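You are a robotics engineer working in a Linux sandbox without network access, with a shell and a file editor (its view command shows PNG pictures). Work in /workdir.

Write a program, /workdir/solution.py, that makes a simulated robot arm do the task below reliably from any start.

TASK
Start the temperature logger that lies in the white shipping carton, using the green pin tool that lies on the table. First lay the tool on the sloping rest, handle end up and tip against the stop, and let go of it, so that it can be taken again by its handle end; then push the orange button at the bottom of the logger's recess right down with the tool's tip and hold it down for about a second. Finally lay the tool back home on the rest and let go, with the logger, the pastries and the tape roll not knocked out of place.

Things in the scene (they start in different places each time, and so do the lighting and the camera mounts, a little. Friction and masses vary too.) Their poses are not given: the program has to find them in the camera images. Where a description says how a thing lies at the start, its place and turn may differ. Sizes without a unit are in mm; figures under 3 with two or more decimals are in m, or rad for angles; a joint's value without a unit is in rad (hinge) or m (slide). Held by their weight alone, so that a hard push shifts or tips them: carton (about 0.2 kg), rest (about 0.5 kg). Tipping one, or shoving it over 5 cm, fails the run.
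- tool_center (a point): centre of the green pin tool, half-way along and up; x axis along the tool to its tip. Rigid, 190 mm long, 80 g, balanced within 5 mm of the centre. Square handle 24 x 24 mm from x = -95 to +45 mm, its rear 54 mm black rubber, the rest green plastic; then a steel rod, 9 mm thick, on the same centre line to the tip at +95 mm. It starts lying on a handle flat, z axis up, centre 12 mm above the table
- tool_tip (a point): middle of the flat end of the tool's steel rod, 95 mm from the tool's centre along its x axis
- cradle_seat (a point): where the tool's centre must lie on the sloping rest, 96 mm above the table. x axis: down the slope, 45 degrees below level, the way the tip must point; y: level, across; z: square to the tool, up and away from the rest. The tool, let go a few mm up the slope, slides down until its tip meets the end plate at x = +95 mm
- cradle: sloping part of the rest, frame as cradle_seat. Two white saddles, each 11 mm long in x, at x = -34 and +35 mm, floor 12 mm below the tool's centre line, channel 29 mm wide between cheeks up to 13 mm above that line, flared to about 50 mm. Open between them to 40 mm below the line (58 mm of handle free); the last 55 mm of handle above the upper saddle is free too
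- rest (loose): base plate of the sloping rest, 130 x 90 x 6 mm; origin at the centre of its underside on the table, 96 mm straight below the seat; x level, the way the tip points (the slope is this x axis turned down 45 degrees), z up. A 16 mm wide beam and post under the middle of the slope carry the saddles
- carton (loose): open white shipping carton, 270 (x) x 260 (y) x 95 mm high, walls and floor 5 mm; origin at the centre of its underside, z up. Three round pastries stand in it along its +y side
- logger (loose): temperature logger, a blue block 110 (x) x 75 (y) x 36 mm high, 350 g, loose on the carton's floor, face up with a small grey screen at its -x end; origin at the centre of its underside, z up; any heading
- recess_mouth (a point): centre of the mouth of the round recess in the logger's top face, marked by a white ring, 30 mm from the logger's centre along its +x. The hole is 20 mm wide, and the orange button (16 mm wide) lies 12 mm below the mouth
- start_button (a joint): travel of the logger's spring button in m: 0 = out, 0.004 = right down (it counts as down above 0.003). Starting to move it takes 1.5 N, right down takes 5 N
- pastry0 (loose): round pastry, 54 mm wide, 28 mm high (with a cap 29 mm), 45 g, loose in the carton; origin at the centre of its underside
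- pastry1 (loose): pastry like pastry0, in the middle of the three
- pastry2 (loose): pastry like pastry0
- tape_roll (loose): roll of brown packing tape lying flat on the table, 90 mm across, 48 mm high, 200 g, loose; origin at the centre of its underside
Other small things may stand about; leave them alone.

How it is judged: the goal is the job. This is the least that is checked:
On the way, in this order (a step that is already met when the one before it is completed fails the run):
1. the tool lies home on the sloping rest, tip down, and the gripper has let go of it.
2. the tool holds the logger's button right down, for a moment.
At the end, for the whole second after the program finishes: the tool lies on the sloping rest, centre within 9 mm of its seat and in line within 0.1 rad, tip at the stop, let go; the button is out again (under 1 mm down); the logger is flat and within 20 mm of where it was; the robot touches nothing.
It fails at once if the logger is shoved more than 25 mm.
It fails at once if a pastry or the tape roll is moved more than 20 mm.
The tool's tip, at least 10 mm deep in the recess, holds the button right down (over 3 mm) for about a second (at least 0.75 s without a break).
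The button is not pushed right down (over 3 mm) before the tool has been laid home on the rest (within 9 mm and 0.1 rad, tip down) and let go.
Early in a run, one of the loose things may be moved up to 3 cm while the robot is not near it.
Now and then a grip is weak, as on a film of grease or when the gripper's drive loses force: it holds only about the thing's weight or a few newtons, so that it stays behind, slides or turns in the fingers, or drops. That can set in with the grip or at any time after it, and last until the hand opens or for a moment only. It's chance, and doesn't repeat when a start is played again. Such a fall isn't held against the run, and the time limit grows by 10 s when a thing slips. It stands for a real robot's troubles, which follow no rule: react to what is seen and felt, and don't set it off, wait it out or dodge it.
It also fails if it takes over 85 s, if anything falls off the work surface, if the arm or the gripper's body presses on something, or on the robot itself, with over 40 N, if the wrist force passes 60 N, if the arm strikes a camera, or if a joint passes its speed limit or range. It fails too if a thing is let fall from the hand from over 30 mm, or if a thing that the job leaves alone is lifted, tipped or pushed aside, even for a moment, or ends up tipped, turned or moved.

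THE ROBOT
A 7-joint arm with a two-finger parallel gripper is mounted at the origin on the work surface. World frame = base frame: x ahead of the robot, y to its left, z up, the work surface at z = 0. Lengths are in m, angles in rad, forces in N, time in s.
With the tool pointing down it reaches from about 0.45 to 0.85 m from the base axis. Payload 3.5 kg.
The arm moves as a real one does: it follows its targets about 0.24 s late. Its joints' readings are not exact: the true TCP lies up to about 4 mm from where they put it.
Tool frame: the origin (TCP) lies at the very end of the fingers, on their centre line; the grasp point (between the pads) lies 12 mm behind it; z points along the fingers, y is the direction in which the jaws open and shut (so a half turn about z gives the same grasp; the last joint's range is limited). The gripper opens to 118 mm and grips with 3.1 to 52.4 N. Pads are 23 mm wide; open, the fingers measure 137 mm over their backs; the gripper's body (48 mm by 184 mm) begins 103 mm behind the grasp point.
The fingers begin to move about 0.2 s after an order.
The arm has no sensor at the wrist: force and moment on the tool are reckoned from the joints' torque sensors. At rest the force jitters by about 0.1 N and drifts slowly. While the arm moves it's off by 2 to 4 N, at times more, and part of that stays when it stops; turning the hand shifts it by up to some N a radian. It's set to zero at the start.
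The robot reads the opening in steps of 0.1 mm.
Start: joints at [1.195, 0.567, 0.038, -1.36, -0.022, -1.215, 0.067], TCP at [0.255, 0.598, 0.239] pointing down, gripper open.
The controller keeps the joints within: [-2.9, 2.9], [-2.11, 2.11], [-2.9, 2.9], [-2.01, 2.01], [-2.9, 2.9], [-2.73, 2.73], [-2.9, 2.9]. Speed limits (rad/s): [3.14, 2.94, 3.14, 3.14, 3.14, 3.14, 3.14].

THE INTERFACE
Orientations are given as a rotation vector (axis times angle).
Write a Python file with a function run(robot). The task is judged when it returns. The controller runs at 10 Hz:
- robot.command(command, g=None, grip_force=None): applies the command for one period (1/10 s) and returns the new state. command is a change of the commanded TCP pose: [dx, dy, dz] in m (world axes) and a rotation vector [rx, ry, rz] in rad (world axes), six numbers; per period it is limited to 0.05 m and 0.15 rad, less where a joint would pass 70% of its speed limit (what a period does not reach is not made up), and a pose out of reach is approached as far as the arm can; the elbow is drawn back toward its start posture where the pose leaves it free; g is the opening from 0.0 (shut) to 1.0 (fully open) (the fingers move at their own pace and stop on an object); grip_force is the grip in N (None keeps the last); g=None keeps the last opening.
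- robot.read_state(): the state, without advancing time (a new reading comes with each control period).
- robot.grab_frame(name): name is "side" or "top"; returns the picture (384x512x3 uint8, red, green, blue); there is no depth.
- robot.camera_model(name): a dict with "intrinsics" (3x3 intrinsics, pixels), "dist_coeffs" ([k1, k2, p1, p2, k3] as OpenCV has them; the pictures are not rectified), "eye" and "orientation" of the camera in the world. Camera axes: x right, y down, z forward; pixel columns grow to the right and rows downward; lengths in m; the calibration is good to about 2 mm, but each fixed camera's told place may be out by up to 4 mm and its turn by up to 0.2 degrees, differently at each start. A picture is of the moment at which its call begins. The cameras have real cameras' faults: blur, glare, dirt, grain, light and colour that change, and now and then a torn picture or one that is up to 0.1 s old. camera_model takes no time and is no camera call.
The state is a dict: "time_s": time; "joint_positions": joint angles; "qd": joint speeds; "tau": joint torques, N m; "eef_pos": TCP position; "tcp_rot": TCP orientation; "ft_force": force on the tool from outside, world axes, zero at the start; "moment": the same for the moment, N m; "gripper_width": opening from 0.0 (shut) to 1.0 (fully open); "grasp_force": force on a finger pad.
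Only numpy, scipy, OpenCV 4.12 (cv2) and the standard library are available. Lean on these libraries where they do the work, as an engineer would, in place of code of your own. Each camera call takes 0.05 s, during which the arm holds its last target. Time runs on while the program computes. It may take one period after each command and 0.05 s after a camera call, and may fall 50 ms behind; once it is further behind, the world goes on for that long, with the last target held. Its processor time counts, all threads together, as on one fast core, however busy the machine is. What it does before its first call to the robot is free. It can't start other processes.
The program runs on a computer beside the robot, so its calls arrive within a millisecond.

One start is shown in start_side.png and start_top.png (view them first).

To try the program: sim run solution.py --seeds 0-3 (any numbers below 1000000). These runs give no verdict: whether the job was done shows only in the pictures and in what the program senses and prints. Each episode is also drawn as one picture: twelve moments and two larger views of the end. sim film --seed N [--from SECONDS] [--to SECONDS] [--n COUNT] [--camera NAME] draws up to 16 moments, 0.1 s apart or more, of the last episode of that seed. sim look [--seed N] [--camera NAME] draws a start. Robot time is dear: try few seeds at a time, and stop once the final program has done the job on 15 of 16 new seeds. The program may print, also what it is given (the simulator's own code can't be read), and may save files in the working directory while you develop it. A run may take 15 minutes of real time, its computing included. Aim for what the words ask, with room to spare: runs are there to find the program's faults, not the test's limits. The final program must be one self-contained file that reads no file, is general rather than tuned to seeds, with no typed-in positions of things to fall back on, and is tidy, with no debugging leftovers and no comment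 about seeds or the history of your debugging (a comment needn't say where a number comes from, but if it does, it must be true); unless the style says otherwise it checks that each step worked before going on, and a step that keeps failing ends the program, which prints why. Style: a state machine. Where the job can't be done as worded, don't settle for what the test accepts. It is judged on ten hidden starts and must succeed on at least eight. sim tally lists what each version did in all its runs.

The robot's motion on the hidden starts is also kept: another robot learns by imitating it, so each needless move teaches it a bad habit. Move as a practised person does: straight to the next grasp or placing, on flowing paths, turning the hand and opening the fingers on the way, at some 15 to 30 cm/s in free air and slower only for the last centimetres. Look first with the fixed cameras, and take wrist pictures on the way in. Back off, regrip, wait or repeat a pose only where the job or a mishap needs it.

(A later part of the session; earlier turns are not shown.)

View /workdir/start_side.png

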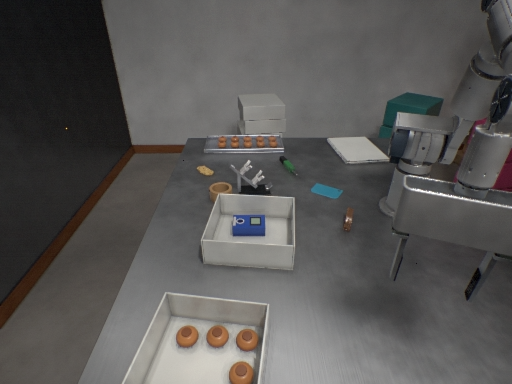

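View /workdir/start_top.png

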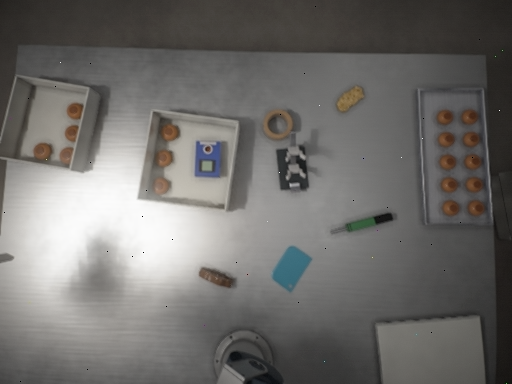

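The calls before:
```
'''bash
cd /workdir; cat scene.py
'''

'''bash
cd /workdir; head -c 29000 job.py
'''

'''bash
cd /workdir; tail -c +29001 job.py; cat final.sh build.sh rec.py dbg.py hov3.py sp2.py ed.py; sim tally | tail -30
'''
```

```text
from things import *
from arm import *
# ---------------------------------------------------------------- what is known of the scene

TOOL_STEPS = [0.001] * 3 + [0.02] * 3
FLANKS = np.array([[(x, y, 0) for y in (-0.022, 0.022)] for x in np.linspace(-0.09, 0.04, 9)])
IN_HAND = combine(spread_of(4, np.radians(np.arange(-240, -10, 5))), spread_of(0, np.arange(-0.045, 0.1, 0.006)),
                  spread_of(2, (-0.012, -0.004, 0.004)))
NEARBY = combine(spread_of(0, np.linspace(-0.036, 0.036, 19)), spread_of(1, np.linspace(-0.036, 0.036, 19)))
LEANING = combine(spread_of(5, (-0.15, 0, 0.15)), spread_of(4, np.radians(np.arange(-60, 61, 10))),
                  spread_of(0, (-0.015, 0, 0.015)))
ON_SLOPE = combine(spread_of(0, np.arange(-0.02, 0.08, 0.007)), spread_of(2, (0, 0.005, 0.01)), spread_of(4, (0, -0.1)))
SPINE = np.linspace(-TIP, TIP, 24)


def variances(*sigmas):
    return np.diag(np.square(sigmas))


def fit_freely(views, T, prior):
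    x, _ = fit(views, lambda x: T @ pose(x[:3], x[3:]), TOOL_STEPS, prior)
    return T @ pose(x[:3], x[3:])


class Scene:
    """Poses of the things as the top camera places them, and how that differs from the arm's readings."""

    def __init__(self, robot, arm):
        self.robot, self.arm = robot, arm
        self.cameras = {name: Camera(robot.camera_model(name)) for name in ("side", "top")}
        self.top, self.side = self.cameras["top"], self.cameras["side"]
        self.at = {}                # shape: pose
        self.carton = None
        self.first_place = None     # of the tool
        self.clutter = None         # outlines of everything but the tool in the first top picture
        self.patches = {}           # (camera name, shape): how it looked at the start
        self.blocked = []           # places where the fingers met something unseen
        self.side_shifts = []       # (place, pixel shift that makes the side camera agree with the top one)
        self.grip = None            # TCP pose in the tool's frame while it is held
        self.bias = np.zeros(3)     # seen position less the arm's reading
        self.doubt = np.eye(9) * 0.0035 ** 2    # covariance of the bias and of the tool's pose in the hand
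        self.measured_at = np.eye(4)            # hand pose at which the bias was last measured
        self.slips = 0              # times the tool was seen to have shifted in the present grip

    @property
    def seat(self):
        return self.at[REST] @ SEAT

    @property
    def mouth(self):
        return apply(self.at[LOGGER], MOUTH)

    @property
    def held(self):
        return moved(self.arm.hand @ inv(self.grip), self.bias)

    def to_arm(self, T):
        return moved(T, -self.bias)

    def shoot(self, *names):
        pictures = {name: clean(self.robot.grab_frame(name)) for name in names or self.cameras}
        self.arm.state = self.robot.read_state()
        return pictures

    def hidden(self, name, shape, T):
        """Mask of the pixels where something known may stand between a camera and the shape at pose T."""
        camera = self.cameras[name]
        solids = [s + self.bias for s in robot_solids(self.arm.joints, self.arm.width)]
        others = [apply(self.carton, w.corners) for w in WALLS] if name == "side" else []
        if shape is TOOL:
            others += [apply(self.at[REST], b.corners) for b in REST.boxes]
            solids += [apply(self.at[REST], b.corners) for b in CHEEKS]
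        elif self.grip is not None:
            solids += [apply(self.held, b.corners) for b in TOOL.boxes]
        elif self.at[TOOL][2, 3] > 0.05:
            solids += [apply(self.at[TOOL], b.corners) for b in TOOL.boxes]
        depth = np.linalg.norm(T[:3, 3] - camera.eye)
        solids += [c for c in others if np.linalg.norm(c.mean(0) - camera.eye) < depth - 0.04]
        return camera.silhouette(solids)

    def screened(self, tool, joints, opening):
        """Share of the tool's handle that the robot, so posed, would hide from the top camera."""
        return self.top.sample(self.top.silhouette(robot_solids(joints, opening)), apply(tool, FLANKS)).any(1).mean()

    def clutter_at(self, poses, points):
        """How many of the points, carried to each pose, come low over something that stands on the table."""
        world = carried(poses, points)
        low = np.nonzero(world[..., 2] < 0.06)
        return np.bincount(low[0], self.top.sample(self.clutter, world[low]), len(poses))

    def masks(self, pictures, shape, T):
        """Readies the cameras for a look at the shape near pose T."""
        if self.side_shifts:
            self.side.shift = min(self.side_shifts, key=lambda s: np.linalg.norm(s[0] - T[:2, 3]))[1]
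        return {name: self.hidden(name, shape, T) for name in pictures}

    def views(self, pictures, masks, shape, T):
        """The views that show enough of the shape."""
        views = [View(self.cameras[name], pictures[name], shape, T, masks[name]) for name in pictures]
        return [v for v in views if v.shown(T) > 0.15]

    def survey(self):
        top = clean(np.sort([self.robot.grab_frame("top") for _ in range(3)], 0)[1])
        pictures = self.shoot("side")
        self.at = {shape: find(self.top, top)
                   for shape, find in ((LOGGER, find_logger), (REST, find_rest), (TOOL, find_tool))}
        if any(T is None for T in self.at.values()):
            return False
        self.carton = find_carton(self.top, top, self.at[LOGGER])
        for shape in self.at:
            self.register(pictures, shape)
        self.remember({**pictures, "top": top})
        return True

    def remember(self, pictures):
        """Keeps the looks of the logger and the rest, and where the table is free."""
        for shape in (LOGGER, REST):
            T = self.at[shape]
            for name, hidden in self.masks(pictures, shape, T).items():
                self.patches[name, shape] = seen_patch(self.cameras[name], grey_of(pictures[name]), shape, T, hidden)
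        self.first_place = self.at[TOOL]
        own = self.top.silhouette([apply(self.first_place, b.corners) for b in TOOL.boxes])
        smooth = cv2.GaussianBlur(pictures["top"], (0, 0), 1.2)
        edges = cv2.morphologyEx(smooth, cv2.MORPH_GRADIENT, np.ones((3, 3), np.uint8)).max(-1)
        self.clutter = (edges > 8 + 2 * np.median(edges)) & (cv2.dilate(own, np.ones((11, 11), np.uint8)) == 0)

    def register(self, pictures, shape):
        """Finds the pixel shift that makes the side camera agree with the top camera about a thing."""
        T = self.at[shape]
        views = self.views(pictures, self.masks(pictures, shape, T), shape, T)
        pixel = self.side.pose[:3, :2] * np.linalg.norm(T[:3, 3] - self.side.eye) / self.side.K[0, 0]
        doubt = 0.5 if self.side_shifts else 2.0
        x, _ = fit(views, lambda x: moved(T, pixel @ x), (0.4, 0.4), variances(doubt, doubt))
        shift = self.side.project(T[:3, 3] + pixel @ x) - self.side.project(T[:3, 3])
        self.side_shifts.append((T[:2, 3], self.side.shift + shift))

    def track(self, pictures, shape, refine=False):
        """Looks whether a standing thing has been moved by a few centimetres; True if it has.
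        With `refine`, small changes are taken over too if the top camera sees it."""
        old = self.at[shape]
        masks = self.masks(pictures, shape, old)
        guesses = {}
        for name, picture in pictures.items():
            shown = View(self.cameras[name], picture, shape, old, masks[name]).shown(old)
            if shown > (0.65 if name == "top" else 0.45):
                score, T = self.patches[name, shape].find(grey_of(picture), old, 12, masks[name])
                print('  patch', name, round(shown, 2), round(score, 2), ((T - old)[:2, 3] * 1e3).round())
                if score > 0.45:
                    guesses[name] = moved(old, (T - old)[:3, 3])
        if not guesses:
            return False
        from_above = "top" in guesses
        T, refine = guesses["top" if from_above else "side"], refine and from_above
        if not refine and np.linalg.norm((T - old)[:2, 3] * (1, 1 if from_above else 0.5)) < 0.0035:
            return False
        views = self.views({name: pictures[name] for name in guesses}, masks, shape, T)
        x, _ = fit(views, planar(T), PLANAR_STEPS, variances(0.006, 0.006, 0.06))
        T = planar(T)(x)
        shifted = np.linalg.norm((T - old)[:2, 3] * (1, 1 if from_above else 0.7)) > 0.004
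        print('  track', 'TRL'[[TOOL, REST, LOGGER].index(shape)], list(guesses), ((T - old)[:2, 3] * 1e3).round(1), round(heading(inv(old) @ T), 3), shifted)
        if shifted or refine:
            self.at[shape] = T
        if shifted and shape is LOGGER and from_above:
            self.carton = find_carton(self.top, pictures["top"], T)
        return shifted

    def take(self):
        """The jaws have closed on the tool: it is centred between them, and otherwise where it was seen."""
        tool = self.at[TOOL]
        G = inv(tool) @ moved(self.arm.hand, self.bias)
        along, _, above = apply(G, (0, 0, -PAD_DEPTH))
        self.grip, self.slips = grip(along, above, lean_of(G)), 0
        link = np.zeros((9, 3))
        link[:3], link[[3, 5]] = np.eye(3), -tool[:3, [0, 2]].T
        own = variances(0, 0, 0, 0.004, 0.0003, 0.0007, 0.005, 0.008, 0.004)
        self.doubt = link @ self.doubt[:3, :3] @ link.T + own

    def glance(self):
        """While the arm moves: False if the tool's green shows where it should not be. A picture may be old."""
        pictures, T = self.shoot("side"), self.held
        way = difference(self.arm.before @ inv(self.grip), self.arm.hand @ inv(self.grip))
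        poses = np.array([stepped(T, way * share) for share in (0, 0.35, 0.7)])
        greens = Greens(self.cameras, pictures, self.masks(pictures, TOOL, T), T[:3, 3], 0.15)
        return greens.count < 25 or greens.overlap(poses)[0].max() > 0.4

    def measure_grip(self, pictures, may_slip=True):
        """Refines the bias and the grip from pictures of the tool in the resting hand, and finds the
        new grip if the tool has slipped. True if the tool was found about where it was expected."""
        T = guess = self.held
        masks = self.masks(pictures, TOOL, T)
        pads = moved(self.arm.hand, self.bias) @ pose((0, 0, -PAD_DEPTH))
        greens = Greens(self.cameras, pictures, masks, pads[:3, 3], 0.15)
        if may_slip:
            poses = np.concatenate([T[None], pads @ IN_HAND])
            change = np.linalg.norm(poses[:, :3, 3] - T[:3, 3], axis=1) + 0.1 * (1 - poses[:, :3, 0] @ T[:3, 0])
            guess = poses[np.argmax(greens.overlap(poses)[0] - change - 0.03 * (change > 1e-6))]
        start = np.r_[0, 0, 0, difference(inv(T) @ guess, np.eye(4))]

        def pose_of(x):
            """x: change of the bias, then shift and turn of the tool in the hand."""
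            return moved(T @ pose(x[3:6], x[6:]), x[:3])

        # The arm's error changes with its posture.
        wander = 0.0003 + 0.005 * min(extent(difference(self.arm.hand, self.measured_at)), 0.4)
        firm = self.doubt + variances(wander, wander, wander, 0.0007, 0, 0.0003, 0.002, 0.006, 0.002)
        loose = firm + may_slip * variances(0, 0, 0, 0.008, 0, 0.008, 0, 0.12, 0)
        # Fit as if the tool may have slipped, then see whether what was measured also suits a firm grip.
        views = self.views(pictures, masks, TOOL, guess)
        x, doubt = fit(views, pose_of, [0.001] * 3 + TOOL_STEPS, loose, start, rounds=16)
        info = np.linalg.inv(doubt) - np.linalg.inv(loose)
        pull = np.linalg.solve(doubt, x) - np.linalg.solve(loose, start)
        firm_doubt = np.linalg.inv(info + np.linalg.inv(firm))
        firm_x = firm_doubt @ pull
        surprise = 2 * pull @ x - x @ info @ x - pull @ firm_x
        print('  held', (x * 1e3).round(1), (firm_x * 1e3).round(1), np.sqrt(np.diag(firm_doubt)[:3] * 1e6).round(1), [(round(float(v.match), 2), round(float(v.seen), 2)) for v in views], 'surp', round(surprise, 1), 'dice', greens.score(T).round(2), greens.score(pose_of(x)).round(2))
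        slipped = expit((surprise - 16) / 3)
        x = firm_x + slipped * (x - firm_x)
        doubt = firm_doubt + slipped * (doubt + (loose - firm) / 10 - firm_doubt)
        if slipped > 0.5 and greens.score(pose_of(x)) < 0.45:
            return False
        if np.linalg.norm(x[3:6]) > 0.016 or abs(x[7]) > 0.08:
            print("  the tool has shifted in the fingers")
            self.slips += 1
        self.bias, self.doubt, self.measured_at = self.bias + x[:3], doubt, self.arm.hand
        self.grip = inv(pose(x[3:6], x[6:])) @ self.grip
        return slipped < 0.4

    def track_tool(self, pictures):
        """Follows the tool as it lies flat near its last place. Returns None if it is not seen there,
        else whether it has moved."""
        old = self.at[TOOL]
        masks = self.masks(pictures, TOOL, old)
        greens = Greens(self.cameras, pictures, masks, old[:3, 3], 0.11)
        poses = old @ NEARBY
        overlap, pixels = greens.overlap(poses)
        was = greens.score(old)
        best = np.argmax(overlap - np.linalg.norm(NEARBY[:, :3, 3], axis=1))
        T = poses[best]
        print('  track T', list(pictures), was.round(2), overlap[best].round(2), pixels[best].round(), ((T - old)[:2, 3] * 1e3).round())
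        if overlap[best] < 0.55 or pixels[best] < 60:
            return None
        x, doubt = fit(self.views(pictures, masks, TOOL, T), planar(T), PLANAR_STEPS, variances(0.006, 0.006, 0.03))
        T = planar(T)(x)
        way = (T - old)[:2, 3]
        doubt = old[:2, :2] @ doubt[:2, :2] @ old[:2, :2].T + variances(0.001, 0.001 if "top" in pictures else 0.0035)
        moved_off = way @ np.linalg.solve(doubt, way) > 9 and greens.score(T) > was
        print('     ->', ((T - old)[:2, 3] * 1e3).round(1), heading(inv(old) @ T).round(2), greens.score(T).round(2), moved_off)
        if moved_off:
            self.at[TOOL] = T
        return bool(moved_off)

    def seated(self, pictures):
        """Does the tool lie home on the rest?"""
        seat = self.seat
        masks = self.masks(pictures, TOOL, seat)
        views = self.views(pictures, masks, TOOL, seat)
        T = fit_freely(views, seat, variances(0.006, 0.002, 0.002, 0.01, 0.04, 0.02))
        shift, turn = np.linalg.norm(difference(T, seat).reshape(2, 3), axis=1)
        overlap = Greens(self.cameras, pictures, masks, seat[:3, 3], 0.11).score(T)
        like = max((likeness([view], T) for view in views), default=0)
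        print('  seated', (difference(inv(seat) @ T, np.eye(4)) * 1e3).round(1), [(round(float(v.match), 2), round(float(v.seen), 2)) for v in views], overlap.round(2))
        if overlap + like < 0.9 or shift > 0.007 or turn > 0.07:
            return False
        self.at[TOOL] = seat
        return True

    def tool_guesses(self, pictures):
        """Likely poses of a fallen tool for each green patch in the top picture: (score, pose, views, greens)."""
        for pixels in blobs(tint(pictures["top"], 1), 0.06)[:3]:
            points = self.top.at_height(pixels, 0.02)
            middle = points.mean(0)
            if not 0.25 < np.linalg.norm(middle) < 0.9 or middle[0] < 0.1:
                continue
            masks = self.masks(pictures, TOOL, pose(middle))
            greens = Greens(self.cameras, pictures, masks, middle + UP * 0.03, 0.12)
            centres = [self.top.at_height(pixels.mean(0), z)[0] for z in np.arange(TOOL_HALF, 0.125, 0.007)]
            axis = np.linalg.eigh(np.cov(points[:, :2].T))[1][:, 1]
            families = [self.seat @ ON_SLOPE]
            for yaw in np.arctan2(axis[1], axis[0]) + np.array([0, np.pi]):
                poses = combine(np.array([flat(*centre, yaw) for centre in centres]), LEANING)
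                poses = poses[poses[:, 2, 3] > np.abs(poses[:, 2, 0]) * TIP[0]]
                poses = poses[self.clearance(poses, SPINE) > 0.002]
                slope = np.sign(poses[:, 2, 0].round(1))
                families += [poses[slope == kind] for kind in np.unique(slope)]
            for poses in families:
                scores = greens.overlap(poses)[0] - 0.3 * poses[:, 2, 3]
                T = poses[scores.argmax()]
                views = self.views(pictures, masks, TOOL, T)
                yield scores.max() + likeness(views, T), T, views, greens

    def locate_tool(self, pictures, screened):
        """Finds the tool after a mishap, however it lies, if no more than that share of it is screened."""
        fitted = []
        for _, guess, views, greens in sorted(self.tool_guesses(pictures), key=lambda g: -g[0])[:2]:
            T = fit_freely(views, guess, variances(0.01, 0.01, 0.006, 0.01, 0.1, 0.2))
            fitted.append((likeness(views, T) + greens.score(T), T))
        score, T = max(fitted, key=lambda f: f[0], default=(0, np.eye(4)))
        pitch = -np.arcsin(T[2, 0])
        print('  located', (T[:3, 3] * 1e3).round(), np.degrees([heading(T), pitch]).round(), [round(float(f[0]), 2) for f in fitted])
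        if score < 1.2 or self.screened(T, self.arm.joints, self.arm.width) > screened:
            return False
        floor = TOOL_HALF + CARTON_FLOOR * (np.abs(apply(inv(self.carton), T[:3, 3])[:2]).max() < 0.13)
        if T[2, 3] < floor + 0.006 and abs(pitch) < 0.1:
            self.at[TOOL] = flat(*self.top.at_height(self.top.project(T[:3, 3]), floor)[0], heading(T))
        else:
            self.at[TOOL] = flat(*T[:3, 3], heading(T)) @ pose(rotvec=(0, pitch, 0))
        return True

    def clearance(self, poses, points):
        """Least distance from the points, carried to each pose, to the rest, the carton and the logger."""
        world = carried(poses, points)
        least = np.full(len(poses), 0.02)
        for T, boxes in ((self.at[REST], REST.boxes), (self.carton, WALLS), (self.at[LOGGER], LOGGER.boxes)):
            local = apply(inv(T), world)
            corners = np.vstack([b.corners for b in boxes])
            close = ((local > corners.min(0) - 0.02) & (local < corners.max(0) + 0.02)).all(-1)
            if close.any():
                np.minimum.at(least, np.nonzero(close)[0], np.min([b.distance(local[close]) for b in boxes], 0))
        return least
```

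```text
from scene import *
# ---------------------------------------------------------------- planning

NARROW, MEDIUM, WIDE, WIDEST = 0.044, 0.056, 0.078, 0.088       # openings of the jaws
GRIP_FORCE, LOOSE_FORCE = 38.0, 3.1
HANDLE_END = -0.070         # where the pads take the handle for the press
PLACE_POINTS = surface(fingers(0.028), 0.006)
FOOTPRINT = np.array([(x, y, 0) for x in np.arange(-0.12, 0.121, 0.006) for y in np.arange(-0.048, 0.049, 0.006)])
HOVER, ROLL = 0.055, 0.3    # height of the look over the way into the saddles, and the tool's roll on that way
TOO_COSTLY = 7.0            # a plan that costs more is out of reach or would collide


def way_in(scene, side, upslope):
    """Tool poses that lead into the saddles; the last is where it is let go. The channel is barely wider than
    the handle and catches it if it comes in flat and off centre. So the tool is rolled to one side, dips its
    low edge between the cheeks, and moves that edge towards its cheek before the other edge follows."""
    return np.array([scene.seat @ pose((-upslope, side * y, z), (-side * ROLL, 0, 0))
                     for y, z in ((-0.0028, 0.026), (0.0056, 0.009), (0.002, 0.0055))])


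def crowding(clearance, wanted):
    return (np.maximum(wanted - clearance, 0) / (0.4 * wanted)) ** 2


def lay_costs(scene, joints, grips, options):
    """Costs of laying the tool with each grip, the arm coming from the matching joints, by each way in."""
    ways = np.array([way_in(scene, *option) for option in options])
    first, last = ((ways[:, k] @ grips[:, None]).reshape(-1, 4, 4) for k in (0, -1))
    reach = strain(*follow(np.repeat(joints, len(options), 0), first))
    return (reach + crowding(scene.clearance(last, PLACE_POINTS), 0.009)).reshape(len(grips), -1)


def plan_lay(scene, joints, side):
    """The best way in for the held tool, rolled to the given side, and its cost."""
    upslopes = np.array([0.0035, 0.005, 0.0065, 0.008])
    costs = lay_costs(scene, joints[None], scene.grip[None], [(side, u) for u in upslopes])[0]
    costs += 60 * np.abs(upslopes - 0.005)
    return way_in(scene, side, upslopes[costs.argmin()]), costs.min()


def plan_hover(scene, joints):
    """Chooses the side to roll to, and a tool pose just over the rest that is tilted no further than it
    takes for the top camera to see it past the arm. Returns both, and the cost of the laying."""
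    tilts = np.array([(roll, pitch) for roll in (0, -0.15, 0.15, -0.3, 0.3) for pitch in (0, -0.25, 0.15)])
    plans = {side: plan_lay(scene, joints, side) for side in (-1, 1)}
    options = [(side, stepped(way[0], np.r_[UP * HOVER, scene.at[REST][:3, :2] @ tilt]), cost + np.linalg.norm(tilt))
               for side, (way, cost) in plans.items() for tilt in tilts]
    sides, tools, costs = map(np.array, zip(*options))
    q, short = follow(np.tile(joints, (len(tools), 1)), tools @ scene.grip)
    costs += strain(q, short) / 4 + 0.3 * Rotation.from_matrix(tools[:, :3, :3] @ scene.held[:3, :3].T).magnitude()
    best, least = 0, np.inf
    for k in np.argsort(costs):
        if costs[k] < least:
            hidden = scene.screened(tools[k], q[k], 2 * TOOL_HALF)
            least, best = min((least, best), (costs[k] + 3 * max(hidden - 0.45, 0), k))
    print('  hover', sides[best], tilts[best % len(tilts)], round(least - costs[best], 2), [round(float(c), 2) for _, c in plans.values()])
    return sides[best], tools[best], plans[sides[best]][1]


def plan_pick(scene, joints, openings):
    """Chooses the grip on the lying tool that suits both the pick and the laying on the rest, and the first
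    of the openings that has room. Returns the grip, the opening, and the cost of the pick alone."""
    options = []
    for lean in np.radians(np.arange(-30, 66, 5)):
        above = 0.005 + PAD_DEPTH * np.cos(lean) + 0.0115 * abs(np.sin(lean)) - TOOL_HALF
        middle = 0.009 * np.tan(lean) + 0.002
        for along, cost in ((middle, 0.0), (HANDLE_END, 0.8), (-0.055, 1.0), (-0.04, 1.0), (0.025, 1.0)):
            options.append((grip(along, above, lean), cost + 0.05 * abs(lean - 0.3)))
    grips, preference = map(np.array, zip(*options))
    picks = scene.at[TOOL] @ grips

    def room(points, rises):
        return np.min([scene.clearance(pose(UP * rise) @ picks, points) for rise in rises], 0)

    body, jaws = surface(BODY), [surface(fingers(opening), 0.012) for opening in openings]
    gaps = np.minimum(room(body, (0, 0.03)), [room(points, np.arange(0, 0.13, 0.02)) for points in jaws])
    clutter = scene.clutter_at(picks, body) + [scene.clutter_at(picks, points) for points in jaws]
    entry = crowding(gaps, 0.016) + 2 * np.tanh(clutter / 15) + 0.4 * np.arange(len(openings))[:, None]
    at_pick, short = follow(np.tile(joints, (len(picks), 1)), picks)
    pick_cost = strain(at_pick, short) + entry.min(0) + crowding(room(PLACE_POINTS, (0, 0.015)), 0.006)
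    for place in scene.blocked:
        pick_cost += 3 * (np.linalg.norm(picks[:, :2, 3] - place[:2], axis=1) < 0.02)
    place_cost = lay_costs(scene, at_pick, grips, [(-1, 0.005), (1, 0.005)]).min(1)
    best = np.argmin(preference + pick_cost + np.minimum(place_cost, TOO_COSTLY))
    print('  pick', (grips[best][:3, 3] * 1e3).round(), np.degrees(lean_of(grips[best])).round(), pick_cost[best].round(2), place_cost[best].round(2), openings[entry[:, best].argmin()])
    return grips[best], openings[entry[:, best].argmin()], pick_cost[best]


def plan_set_down(scene, joints):
    """Finds a free place near the tool's first one from which it can be taken with the hand leaning well over.
    Returns the place and the hand poses that lay the held tool there. A hanging tool touches down with its
    lower end and then swings flat between loosely held pads."""
    tool, lean = scene.held, lean_of(scene.grip)
    along, _, above = apply(scene.grip, (0, 0, -PAD_DEPTH))
    pitch = np.arctan2(-tool[2, 0], tool[2, 2])
    if abs(pitch) < 0.9 and -0.55 < lean < 0.85:
        way = [scene.grip]
    else:
        end = TIP * np.sign(pitch)
        steps = np.linspace((pitch, lean), (0, np.clip(lean - pitch, -0.2, 0.6)), 5)
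        way = [pose(end, (0, p, 0)) @ pose(-end) @ grip(along, above, a) for p, a in steps]
        way[0] = moved(way[0], -UP * (TOOL_HALF - 0.002) * abs(np.sin(pitch)) ** 3)
    way = np.array([moved(H, UP * max(0.004 - TOOL_HALF - apply(H, PLACE_POINTS)[:, 2].min(), 0)) for H in way])
    changes = np.array([(x, y, turn) for x in np.arange(-0.21, 0.04, 0.03) for y in np.arange(-0.09, 0.13, 0.03)
                        for turn in (-0.5, 0, 0.5)])
    spots = np.array([moved(scene.first_place @ flat(0, 0, 0, turn), (x, y, 0)) for x, y, turn in changes])
    costs = np.linalg.norm(changes * (5, 5, 0.6), axis=1) + 0.3 * scene.clutter_at(spots, FOOTPRINT)
    for H in (way[0], way[-1], grip(HANDLE_END, 0.008, np.radians(55))):
        costs += strain(*follow(np.tile(joints, (len(spots), 1)), spots @ H))
        costs += crowding(scene.clearance(spots @ H, surface(BODY + fingers(MEDIUM), 0.015)), 0.02)
    spot = spots[costs.argmin()]
    print('  spot', changes[costs.argmin()].round(2), costs.min().round(2))
    return spot, [scene.to_arm(spot @ H) for H in way]


def upright(scene, yaw, height):
    """Pose of the tool standing with its tip `height` over the recess, turned `yaw` from the rest's heading."""
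    return flat(*scene.mouth + UP * height, heading(scene.at[REST]) + yaw) @ pose(rotvec=(0, np.pi / 2, 0)) @ pose(-TIP)


def plan_press(scene, joints, grips):
    """Chooses among grips on the handle's end, and how far to turn the hand on the way to the logger."""
    yaws = np.radians(np.arange(-100, 101, 20))
    at_seat, short = follow(np.tile(joints, (len(grips), 1)), scene.seat @ grips)
    cost = strain(at_seat, short) + 0.15 * np.abs([np.pi / 2 - lean_of(G) for G in grips])
    presses = (np.array([upright(scene, yaw, -BUTTON_DEPTH) for yaw in yaws]) @ grips[:, None]).reshape(-1, 4, 4)
    # The top camera should see the tool: past the gripper's body, with the hand leaning away from it.
    towards = scene.top.eye - scene.mouth
    sight = scene.mouth + UP * 0.09 + towards * np.linspace(0.15, 0.3, 6)[:, None]
    past_body = BODY[0].distance((sight - presses[:, None, :3, 3]) @ presses[:, :3, :3]).min(1)
    leaning_in = np.maximum(-presses[:, :2, 2] @ towards[:2], 0) / np.hypot(*towards[:2])
    hiding = np.clip(1 - past_body / 0.03, 0, 1) + leaning_in
    reach = strain(*follow(np.repeat(at_seat, len(yaws), 0), presses))
    cost = cost[:, None] + (reach + hiding).reshape(len(grips), -1) + 0.25 * np.abs(yaws)
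    g, y = np.unravel_index(cost.argmin(), cost.shape)
    print('  press', np.degrees(lean_of(grips[g])).round(), np.degrees(yaws[y]).round(), cost.min().round(2))
    return grips[g], yaws[y]


# ---------------------------------------------------------------- the state machine

PRESS_FORCE, HOLD_TIME = 14.0, 0.8
PRESS_GAIN = 7e-5           # m per N of force error, each period
MAX_VISITS = 8


class GiveUp(Exception):
    pass


class Job:
    """Each state is a method that does one step, checks it, and returns the next state."""

    def __init__(self, robot):
        self.arm = Arm(robot)
        self.scene = Scene(robot, self.arm)
        self.laid = self.pressed = False
        self.astride = False    # the open fingers stand either side of the tool on the rest
        self.taken_at = None    # hand pose at the last closing of the jaws
        self.yaw = 0.0          # turn of the hand between the rest and the logger
        self.side = 1           # to which the tool is rolled for laying
        self.sidestep = 0.0     # correction across the channel, after the handle has caught on a cheek
        self.false_alarms = 0   # stops at which the tool was found to be well in hand
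        self.wary = False       # there has been a mishap

    def run(self):
        state, visits = self.survey, {}
        while state is not None:
            name = state.__name__
            visits[name] = visits.get(name, 0) + 1
            if visits[name] > MAX_VISITS:
                raise GiveUp(f"step '{name}' keeps failing")
            print(f"{self.arm.state['time_s']:5.1f} s  {name}")
            state = state()

    # Building blocks

    def holding(self):
        return self.arm.width > 0.018

    def limp(self):
        return self.arm.state["grasp_force"] < GRIP_FORCE / 3

    def grip_failed_early(self):
        """The pads have lost their force while the tool can still be put straight back."""
        return self.limp() and np.linalg.norm(self.arm.hand[:3, 3] - self.taken_at[:3, 3]) < 0.025

    def unreliable(self):
        """The tool keeps shifting in this grip, or has shifted and the pads have not got their force back."""
        return self.scene.slips > (0 if self.limp() else 1)

    def can_press(self):
        G = self.scene.grip
        return not self.unreliable() and -0.09 < apply(G, (0, 0, -PAD_DEPTH))[0] < -0.03 and 0.6 < lean_of(G) < 2.0

    def travel(self, limit=15.0, watch=None):
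        """Follows the path, calling `watch` on the way. Stops short, returning False, at a bump over
        `limit` N, if the tool drops, or if `watch` returns False."""
        arm = self.arm
        while arm.remaining > 0:
            arm.tick()
            bump = arm.bump()
            if np.linalg.norm(bump) > limit:
                print(f"  bumped into something: {bump.round(1)} N")
                arm.recoil(0.003 * bump / np.linalg.norm(bump))
                return False
            if (self.scene.grip is not None and not self.holding()) or (watch and not watch()):
                arm.start()
                return False
        return True

    def carry(self):
        """Follows the path with an eye on the tool."""
        arm, due, doubts = self.arm, self.arm.clock + 0.4, 0

        def watch():
            nonlocal due, doubts
            if self.grip_failed_early():
                return False
            if arm.clock >= due and arm.remaining > 0.3 and self.false_alarms < 2:
                doubts = 0 if self.scene.glance() else doubts + 1
                due = arm.clock + (0 if doubts else 0.45)
            return doubts < 2

        return self.travel(watch=watch)

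    def approach(self, goal, pivot=(0, 0, 0)):
        """Plans the empty hand's way down to the goal, over everything that stands on the table.
        After a mishap the last centimetres are felt out."""
        arm = self.arm
        arm.start(pivot)
        here, end = arm.target, moved(goal, UP * 0.04 * self.wary)
        if np.linalg.norm(difference(goal, here) * (1, 1, 0, 0.1, 0.1, 0.1)) < 0.04:
            arm.add(moved(goal, UP * max(here[2, 3] - goal[2, 3], 0)), NEAR)
            arm.add(goal, WARY, 0.005)
            return
        if here[2, 3] < 0.17:
            arm.add(moved(here, UP * (0.185 - here[2, 3])), FAST)
        arm.add(moved(goal, UP * max(0.185 - goal[2, 3], 0.08)), FAST, 0.04)
        arm.add(end, NEAR, 0.03 if self.wary else 0.07)
        if self.wary:
            arm.add(goal, WARY, 0.006)

    def close(self, shape):
        """Closes the jaws on the tool, with a look at a standing thing meanwhile. False if they find no tool."""
        arm, scene = self.arm, self.scene
        arm.opening, arm.force = 0.0, GRIP_FORCE
        arm.wait()
        scene.track(scene.shoot(), shape, refine=True)
        for _ in range(12):
            width = arm.width
            arm.wait()
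            if arm.width < 0.035 and (arm.state["grasp_force"] > GRIP_FORCE / 2 or width - arm.width < 0.0005):
                break
        if not 0.018 < arm.width < 0.036:
            return False
        scene.take()
        self.taken_at, self.sidestep, self.false_alarms = arm.target, 0.0, 0
        return True

    def open(self, opening):
        arm = self.arm
        arm.opening, arm.force, self.scene.grip = opening, GRIP_FORCE, None
        for _ in range(10):
            arm.wait()
            if arm.width > opening - 0.006:
                break

    def goal_for(self, tool):
        return self.scene.to_arm(tool) @ self.scene.grip

    def start_carry(self, height):
        """Begins a path for the held tool by raising its lower end to the height."""
        arm, tool = self.arm, self.scene.held
        arm.start(apply(inv(self.scene.grip), TIP))
        rise = height - apply(tool, [TIP, -TIP])[:, 2].min()
        if rise > 0.005:
            arm.add(moved(arm.target, UP * rise), FAST)

    def inspect(self, shape):
        """With the hand at rest: updates the grip and a standing thing's pose. False if the tool is gone."""
        for _ in range(3):
            pictures = self.scene.shoot()
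            if not self.holding() or self.scene.measure_grip(pictures):
                break
        self.scene.track(pictures, shape)
        return self.holding()

    # The job

    def survey(self):
        return self.pick if self.scene.survey() else self.survey

    def pick(self):
        arm, scene = self.arm, self.scene
        openings = (NARROW, MEDIUM, WIDEST) if self.wary else (WIDE, MEDIUM)
        G, arm.opening, cost = plan_pick(scene, arm.joints, openings)
        if cost > TOO_COSTLY:
            print("  the tool lies where the hand cannot take it")
            return self.stand_aside
        self.approach(scene.to_arm(scene.at[TOOL] @ G))
        looks = [] if self.wary else [2.4, 0.8]

        def watch():
            """Things may still be moved while the hand is on its way."""
            nonlocal G
            if looks and arm.remaining < looks[0]:
                looks.pop(0)
                blind = scene.screened(scene.at[TOOL], arm.joints, arm.width) >= 0.5
                pictures = scene.shoot("side" if blind else "top")
                if any([scene.track(pictures, REST), scene.track_tool(pictures)]):
                    room = scene.clearance((scene.at[TOOL] @ G)[None], surface(BODY + fingers(WIDE)))[0]
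                    if looks or room < 0.008:
                        G, arm.opening, _ = plan_pick(scene, arm.joints, openings)
                    arm.amend(scene.to_arm(scene.at[TOOL] @ G))
            return True

        arrived = self.travel(9.0 if self.wary else 15.0, watch)
        if not arrived:
            scene.blocked.append(arm.hand[:3, 3])
        if not (arrived and self.close(REST)):
            return self.back_off
        scene.measure_grip(scene.shoot(), may_slip=False)
        return self.carry_to_rest

    def carry_to_rest(self):
        arm, scene = self.arm, self.scene
        self.side, hover, cost = plan_hover(scene, arm.joints)
        if cost > TOO_COSTLY or self.unreliable():
            return self.set_down
        slips = scene.slips
        self.start_carry(0.145)
        arm.add(self.goal_for(moved(hover, UP * max(0.155 - apply(hover, TIP)[2], 0.02))), FAST, 0.045)
        arm.add(self.goal_for(hover), NEAR, 0.04)
        if not self.carry():
            return self.assess
        arm.settle()
        if not self.inspect(REST):
            return self.search
        return self.lay if scene.slips == slips else self.carry_to_rest

    def lay(self):
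        arm, scene = self.arm, self.scene
        way, _ = plan_lay(scene, arm.joints, self.side)
        above, dipped, home = (self.goal_for(moved(T, scene.seat[:3, 1] * self.sidestep)) for T in way)
        arm.start(inv(scene.grip)[:3, 3])
        arm.add(above, NEAR)
        arm.add(dipped, SLOW, 0.005)
        arm.add(home, SLOW, 0.0005)
        if not self.travel(limit=12.0) and (not self.holding() or (inv(way[-1]) @ scene.held)[2, 3] > 0.004):
            return self.back_off
        rest = scene.at[REST]
        scene.track(scene.shoot("side"), REST)
        shove = inv(rest) @ scene.at[REST]
        if shove[0, 3] < -0.004:
            # The rest turns towards the side on which it is pushed.
            print("  the handle has caught on a cheek and pushed the rest along")
            self.sidestep = np.clip(self.sidestep - 0.003 * np.sign(heading(shove)), -0.006, 0.006)
            return self.back_off
        passes_saddle = not self.pressed and scene.grip[0, 3] > -0.04
        self.open(WIDEST if passes_saddle else NARROW if self.pressed else MEDIUM)
        scene.at[TOOL] = scene.seat
        if self.pressed:
            return self.withdraw
        self.laid = self.astride = any(scene.seated(scene.shoot()) for _ in range(3))
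        return self.regrip if self.laid else self.search

    def regrip(self):
        arm, scene = self.arm, self.scene
        grips = np.array([grip(HANDLE_END, 0, lean) for lean in np.radians(np.arange(40, 91, 5))])
        G, self.yaw = plan_press(scene, arm.joints, grips)
        goal = scene.to_arm(scene.seat @ G)
        if self.astride:
            arm.start((0, 0, -PAD_DEPTH))
            arm.add(goal, NEAR)
        else:
            arm.opening = MEDIUM
            self.approach(goal, (0, 0, -PAD_DEPTH))
        self.astride = False
        return self.carry_to_logger if self.travel() and self.close(LOGGER) else self.back_off

    def carry_to_logger(self):
        arm, scene = self.arm, self.scene
        self.start_carry(0.135)
        arm.add(self.goal_for(upright(scene, self.yaw, 0.095)), FAST, 0.035)
        arm.add(self.goal_for(upright(scene, self.yaw, 0.028)), NEAR, 0.03)
        if not self.carry():
            return self.assess
        arm.settle()
        return self.aim

    def aim(self):
        if not self.inspect(LOGGER):
            return self.search
        if not self.can_press():
            return self.carry_to_rest
        off = np.linalg.norm((apply(self.scene.held, TIP) - self.scene.mouth)[:2])
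        return self.press if off < 0.025 else self.carry_to_logger

    def press(self):
        arm, scene = self.arm, self.scene
        base = arm.push

        def felt():
            return (arm.push - base)[2], scene.mouth[2] - apply(scene.held, TIP)[2]

        arm.start(apply(inv(scene.grip), TIP))
        arm.add(self.goal_for(upright(scene, self.yaw, 0.005)), SLOW)
        arm.add(self.goal_for(upright(scene, self.yaw, -0.011)), FEEL, 0.002)
        arm.add(self.goal_for(upright(scene, self.yaw, -BUTTON_DEPTH - 0.008)), FEEL / 2, 0.001)
        while arm.remaining > 0 and felt()[0] < 7 and self.holding():
            arm.tick()
        force, depth = felt()
        print('  contact', ((apply(scene.held, TIP) - scene.mouth) * 1e3).round(1), (arm.push - base).round(1))
        if force < 7 or depth < BUTTON_DEPTH / 2:
            print(f"  the press failed: {force:.1f} N at {depth * 1000:.0f} mm")
            arm.recoil(UP * 0.002)
            scene.slips += force < 7
            return self.back_off
        arm.send(moved(arm.target, UP * (arm.hand[2, 3] - arm.target[2, 3] - 0.0005)))
        since, forces = arm.state["time_s"], []
        scene.track(scene.shoot(), REST, refine=True)
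        while len(forces) < 3 or arm.state["time_s"] < since + HOLD_TIME - PERIOD / 2:
            forces.append(felt()[0])
            arm.send(moved(arm.target, UP * PRESS_GAIN * (forces[-1] - PRESS_FORCE)))
        print('  hold', np.round(forces), ((apply(scene.held, TIP) - scene.mouth) * 1e3).round(1))
        if min(forces) < 6 or np.mean(forces) < 8:
            print("  the button was not held down firmly")
            scene.slips += 1
            return self.back_off
        print(f"  held the button for {arm.state['time_s'] - since:.1f} s with {min(forces):.0f} to {max(forces):.0f} N,"
              f" the tip {felt()[1] * 1000:.0f} mm deep")
        self.pressed = True
        return self.carry_to_rest

    def withdraw(self):
        arm, scene = self.arm, self.scene
        arm.start()
        jaws = arm.target[:3, 1]
        arm.add(moved(arm.target, (UP - jaws[2] * jaws) * 0.07), NEAR)
        self.travel()
        return None if any(scene.seated(scene.shoot()) for _ in range(3)) else self.search

    # Mishaps

    def back_off(self):
        arm, self.wary = self.arm, True
        if self.scene.grip is None:
            self.open(MEDIUM)
        arm.start()
        arm.add(moved(arm.target, UP * 0.035), NEAR)
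        self.travel(limit=40)
        return self.assess

    def assess(self):
        arm, scene = self.arm, self.scene
        if scene.grip is not None and self.holding() and self.grip_failed_early():
            print("  the grip is weak: putting the tool back")
            arm.add(self.taken_at, NEAR)
            self.travel()
            return self.search
        arm.settle()
        slips = scene.slips
        if scene.grip is None or not self.inspect(REST):
            return self.search
        self.false_alarms += scene.slips == slips
        if self.pressed or not self.laid or not self.can_press():
            return self.carry_to_rest
        if np.linalg.norm((apply(scene.held, TIP) - scene.mouth)[:2]) < 0.015:
            return self.aim
        _, self.yaw = plan_press(scene, arm.joints, scene.grip[None])
        return self.carry_to_logger

    def set_down(self):
        """Lays the tool on the table, to take it again with a grip that suits the rest."""
        arm, scene = self.arm, self.scene
        spot, (touch, *swing) = plan_set_down(scene, arm.joints)
        self.start_carry(0.15)
        arm.add(moved(touch, UP * 0.14), FAST, 0.04)
        arm.add(moved(touch, UP * 0.02), NEAR, 0.04)
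        arm.add(touch, SLOW, 0.005)
        if not self.travel(limit=9.0) and (not self.holding() or arm.hand[2, 3] > touch[2, 3] + 0.025):
            return self.back_off
        arm.start((0, 0, -PAD_DEPTH))
        for H in swing:
            arm.force = LOOSE_FORCE
            arm.add(H, 2 * SLOW, 0.01)
        self.travel(limit=12.0)
        scene.at[TOOL], scene.grip = spot, None
        return self.back_off

    def search(self):
        """Looks for the tool from where the hand is."""
        self.wary = True
        self.open(MEDIUM)
        return self.find_tool(self.scene.shoot(), clear_view=False) or self.stand_aside

    def stand_aside(self):
        """Swings the arm out of the cameras' way and looks again."""
        arm, scene = self.arm, self.scene
        arm.start()
        high = moved(arm.target, UP * max(0.22 - arm.target[2, 3], 0))
        arm.add(high, FAST)
        azimuth, height = (-0.7, 0.24) if np.arctan2(high[1, 3], high[0, 3]) > 0.1 else (0.55, 0.38)
        arm.add(flat(0, 0, height, azimuth) @ pose((0.6, 0, 0), (np.pi, 0, 0)), FAST, 0.04)
        self.travel(limit=30)
        pictures = scene.shoot()
        scene.track(pictures, REST, refine=True)
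        scene.track(pictures, LOGGER)
        return self.find_tool(pictures, clear_view=True) or self.stand_aside

    def find_tool(self, pictures, clear_view):
        scene = self.scene
        if scene.seated(pictures):
            self.laid = True
            return self.withdraw if self.pressed else self.regrip
        if not clear_view and scene.at[TOOL][2, 3] < 0.02 and scene.track_tool(pictures) is not None:
            return self.pick
        return self.pick if scene.locate_tool(pictures, 0.5 if clear_view else 0.0) else None


def run(robot):
    try:
        Job(robot).run()
        print("Done: the button has been held down and the tool is home.")
    except GiveUp as reason:
        print("Giving up:", reason)
```

```text
sh build.sh
(cat head.txt; grep -v -E "print\('  " cur.py) | python -c "
import sys,re
s=sys.stdin.read()
s=re.sub(r'\n*(# -{20,} .*)\n+',r'\n\n\n\1\n\n',s)
s=re.sub(r'(# -{20,} .*)\n\n(def|class) ',r'\1\n\n\n\2 ',s)
open('solution.py','w').write(s)"
cat geo.py things.py arm.py scene.py job.py | grep -v -E '^from (geo|things|arm|scene) import' > cur.py
cat cur.py rec.py > dev.py

import pickle as _pk, os as _os
_run = run
class _Rec:
    """faults: (grip number, delay after closing, kind, duration)"""
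    def __init__(s, r, faults): s.r, s.log, s.faults, s.n, s.t0, s.g, s.f, s.t = r, [], faults, 0, 0, 1, 38., 0
    def command(s, c, g=None, grip_force=None):
        if g is not None:
            if g == 0 and s.g > 0: s.n += 1; s.t0 = s.t
            s.g = g
        s.f = grip_force or s.f
        kind = next((k for n, d, k, dur in s.faults if n == s.n and s.g == 0 and d <= s.t - s.t0 < d + dur), None)
        if kind in ('weak', 'grease'): grip_force = 3.1
        if kind == 'drop': g = 0.03 / .118
        if kind == 'limp': g = 0.0236 / .118; grip_force = 3.1
        st = s.r.command(c, g=g, grip_force=grip_force); s.t = st['time_s']; s.kind = kind
        st = s.fake(st); s.log.append(('cmd', np.array(c), g, st)); return st
    kind = None
    def fake(s, st):
        if s.kind in ('grease', 'limp') and st['grasp_force'] > 1: st = dict(st, grasp_force=38.)
        return st
    def read_state(s):
        st = s.fake(s.r.read_state()); s.log.append(('state', st)); return st
    def grab_frame(s, n):
        f = s.r.grab_frame(n); s.log.append(('frame', n, f)); return f
    def camera_model(s, n):
        m = s.r.camera_model(n); s.log.append(('model', n, m)); return m
def run(robot):
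    np.set_printoptions(suppress=True, linewidth=200)
    i = int(abs(robot.camera_model('top')['eye'][0]*1e7) % 100000)
    faults = eval(open('/workdir/faults.txt').read()).get(i, [])
    r = _Rec(robot, faults); print('id', i, faults)
    try: _run(r)
    finally: _pk.dump(r.log, open('/workdir/logs/%d.pkl' % i, 'wb'))
import sys
exec(open('replay.py').read().split('ims=[]')[0])
a,b=map(float,sys.argv[2:4]);f=Arm.send;J=[]
import builtins;P=builtins.print
g0=Job.__init__
def init(s,r):g0(s,r);J.append(s)
Job.__init__=init
def g(s,t):
    f(s,t);sc=J[0].scene
    if a<=s.state['time_s']<=b and sc.grip is not None:
        H=moved(s.hand,sc.bias);T=inv(sc.seat)@sc.held
        P('%.2f'%s.state['time_s'],'tool',(difference(T,np.eye(4))*1e3).round(1),'tcp',((inv(sc.seat)@H)[:3,3]*1e3).round(1),'lean %.0f'%np.degrees(lean_of(sc.grip)),'clr',(sc.clearance(H[None],PLACE_POINTS)*1e3).round(1),s.push.round(1),np.round(s.state['moment'],2))
Arm.send=g;cur.print=lambda *a,**k:None
try: run(R())
except End: pass
from hov import *
import time
for k in range(20):
    sc=mk(k);t=time.time();print(k,end='');G,_,_=plan_pick(sc,q0,(WIDE,));t1=time.time()-t;q1,_=follow(q0[None],(sc.at[TOOL]@G)[None]);sc.grip=G
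    t=time.time();s,T,c=plan_hover(sc,q1[0]);t2=time.time()-t
    q2,_=follow(q1,(way_in(sc,s,.005)[0]@G)[None])
    sc.grip,yaw=plan_press(sc,q2[0],np.array([grip(HANDLE_END,0,l) for l in np.radians(np.arange(40,91,5))]))
    q3,_=follow(q2,(upright(sc,yaw,0)@sc.grip)[None]);plan_hover(sc,q3[0]);print('  q4 %.2f t %.2f %.2f|'%(q2[0,3],t1,t2))
from hov import *
import cur,time
ims=[]
for k in range(20):
    d=load(k);fr=iter(list(d['top'][:3])+[d['side'][0]])
    class Rb:
        def camera_model(s,n):return d[n+'_m']
        def grab_frame(s,n):return next(fr)
        def read_state(s):return st
    e,_,Rm=kinematics(q0[None]);st=dict(time_s=0,joint_positions=q0,eef_pos=e[0,6],tcp_rot=Rotation.from_matrix(Rm[0]).as_rotvec(),gripper_width=1.)
    r=Rb();sc=Scene(r,Arm(r));sc.survey();t=time.time();plan_pick(sc,q0,(WIDE,MEDIUM));print(round(time.time()-t,2));sc.grip=grip(.005,.005,.3);H=sc.at[TOOL]@sc.grip
    q,_=follow(q0[None],H[None]);sc.arm.state=dict(st,eef_pos=H[:3,3],tcp_rot=Rotation.from_matrix(H[:3,:3]).as_rotvec())
    t=time.time();spot,_=plan_set_down(sc,q[0]);t=time.time()-t;sc.at[TOOL]=spot;plan_pick(sc,q[0],(NARROW,));print(round(t,2))
    im=d['top'][0].copy();im[sc.clutter]=(255,255,0)
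    for b in TOOL.boxes:cv2.polylines(im,[cv2.convexHull(np.int32(sc.top.project(apply(spot,b.corners))))],True,(255,0,0),1)
    ims.append(cv2.resize(im[50:300,220:480],None,fx=1.6,fy=1.6))
cv2.imwrite('a.png',np.vstack([np.hstack(ims[i:i+4]) for i in(0,4,8)])[...,::-1])
def sub(f,a,b):
    s=open(f).read(); assert a in s,(f,a); open(f,'w').write(s.replace(a,b))
def cut(f,a,b,new):
    s=open(f).read(); i=s.index(a); j=s.index(b,i) if b else len(s); open(f,'w').write(s[:i]+new+s[j:])
versions 1-5: 23 runs
version 6, dev.py: 1 runs, on seeds 2; peak wrist force 55 N, highest fall 0 mm, largest shift of a thing to be left alone 0 mm
version 7, dev.py: 2 runs, on seeds 2-3; peak wrist force 22 N, highest fall 0 mm, largest shift of a thing to be left alone 1 mm
version 8, dev.py: 4 runs, on seeds 0-1,3,7; peak wrist force 28 N, highest fall 3 mm, largest shift of a thing to be left alone 3 mm
version 9, dev.py: 3 runs, on seeds 0-1,3; peak wrist force 61 N, highest fall 4 mm, largest shift of a thing to be left alone 3 mm
version 10, dev.py: 3 runs, on seeds 1,3-4; peak wrist force 50 N, highest fall 1 mm, largest shift of a thing to be left alone 3 mm
version 11, dev.py: 3 runs, on seeds 3,10,18; peak wrist force 27 N, highest fall 3 mm, largest shift of a thing to be left alone 3 mm
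version 12, dev.py: 3 runs, on seeds 5-6,8; peak wrist force 30 N, highest fall 115 mm, largest shift of a thing to be left alone 4 mm
version 13, dev.py: 3 runs, on seeds 9,11-12; peak wrist force 23 N, highest fall 53 mm, largest shift of a thing to be left alone 2 mm
version 14, dev.py: 4 runs, on seeds 12-15; peak wrist force 37 N, highest fall 115 mm, largest shift of a thing to be left alone 9 mm
version 15, dev.py: 4 runs, on seeds 15-17,19; peak wrist force 27 N, highest fall 51 mm, largest shift of a thing to be left alone 4 mm
version 16, solution.py as it stands: 4 runs, on seeds 100-103; peak wrist force 54 N, highest fall 3 mm, largest shift of a thing to be left alone 3 mm
version 17, dev.py: 1 runs, on seeds 103; peak wrist force 61 N, highest fall 0 mm, largest shift of a thing to be left alone 0 mm
```

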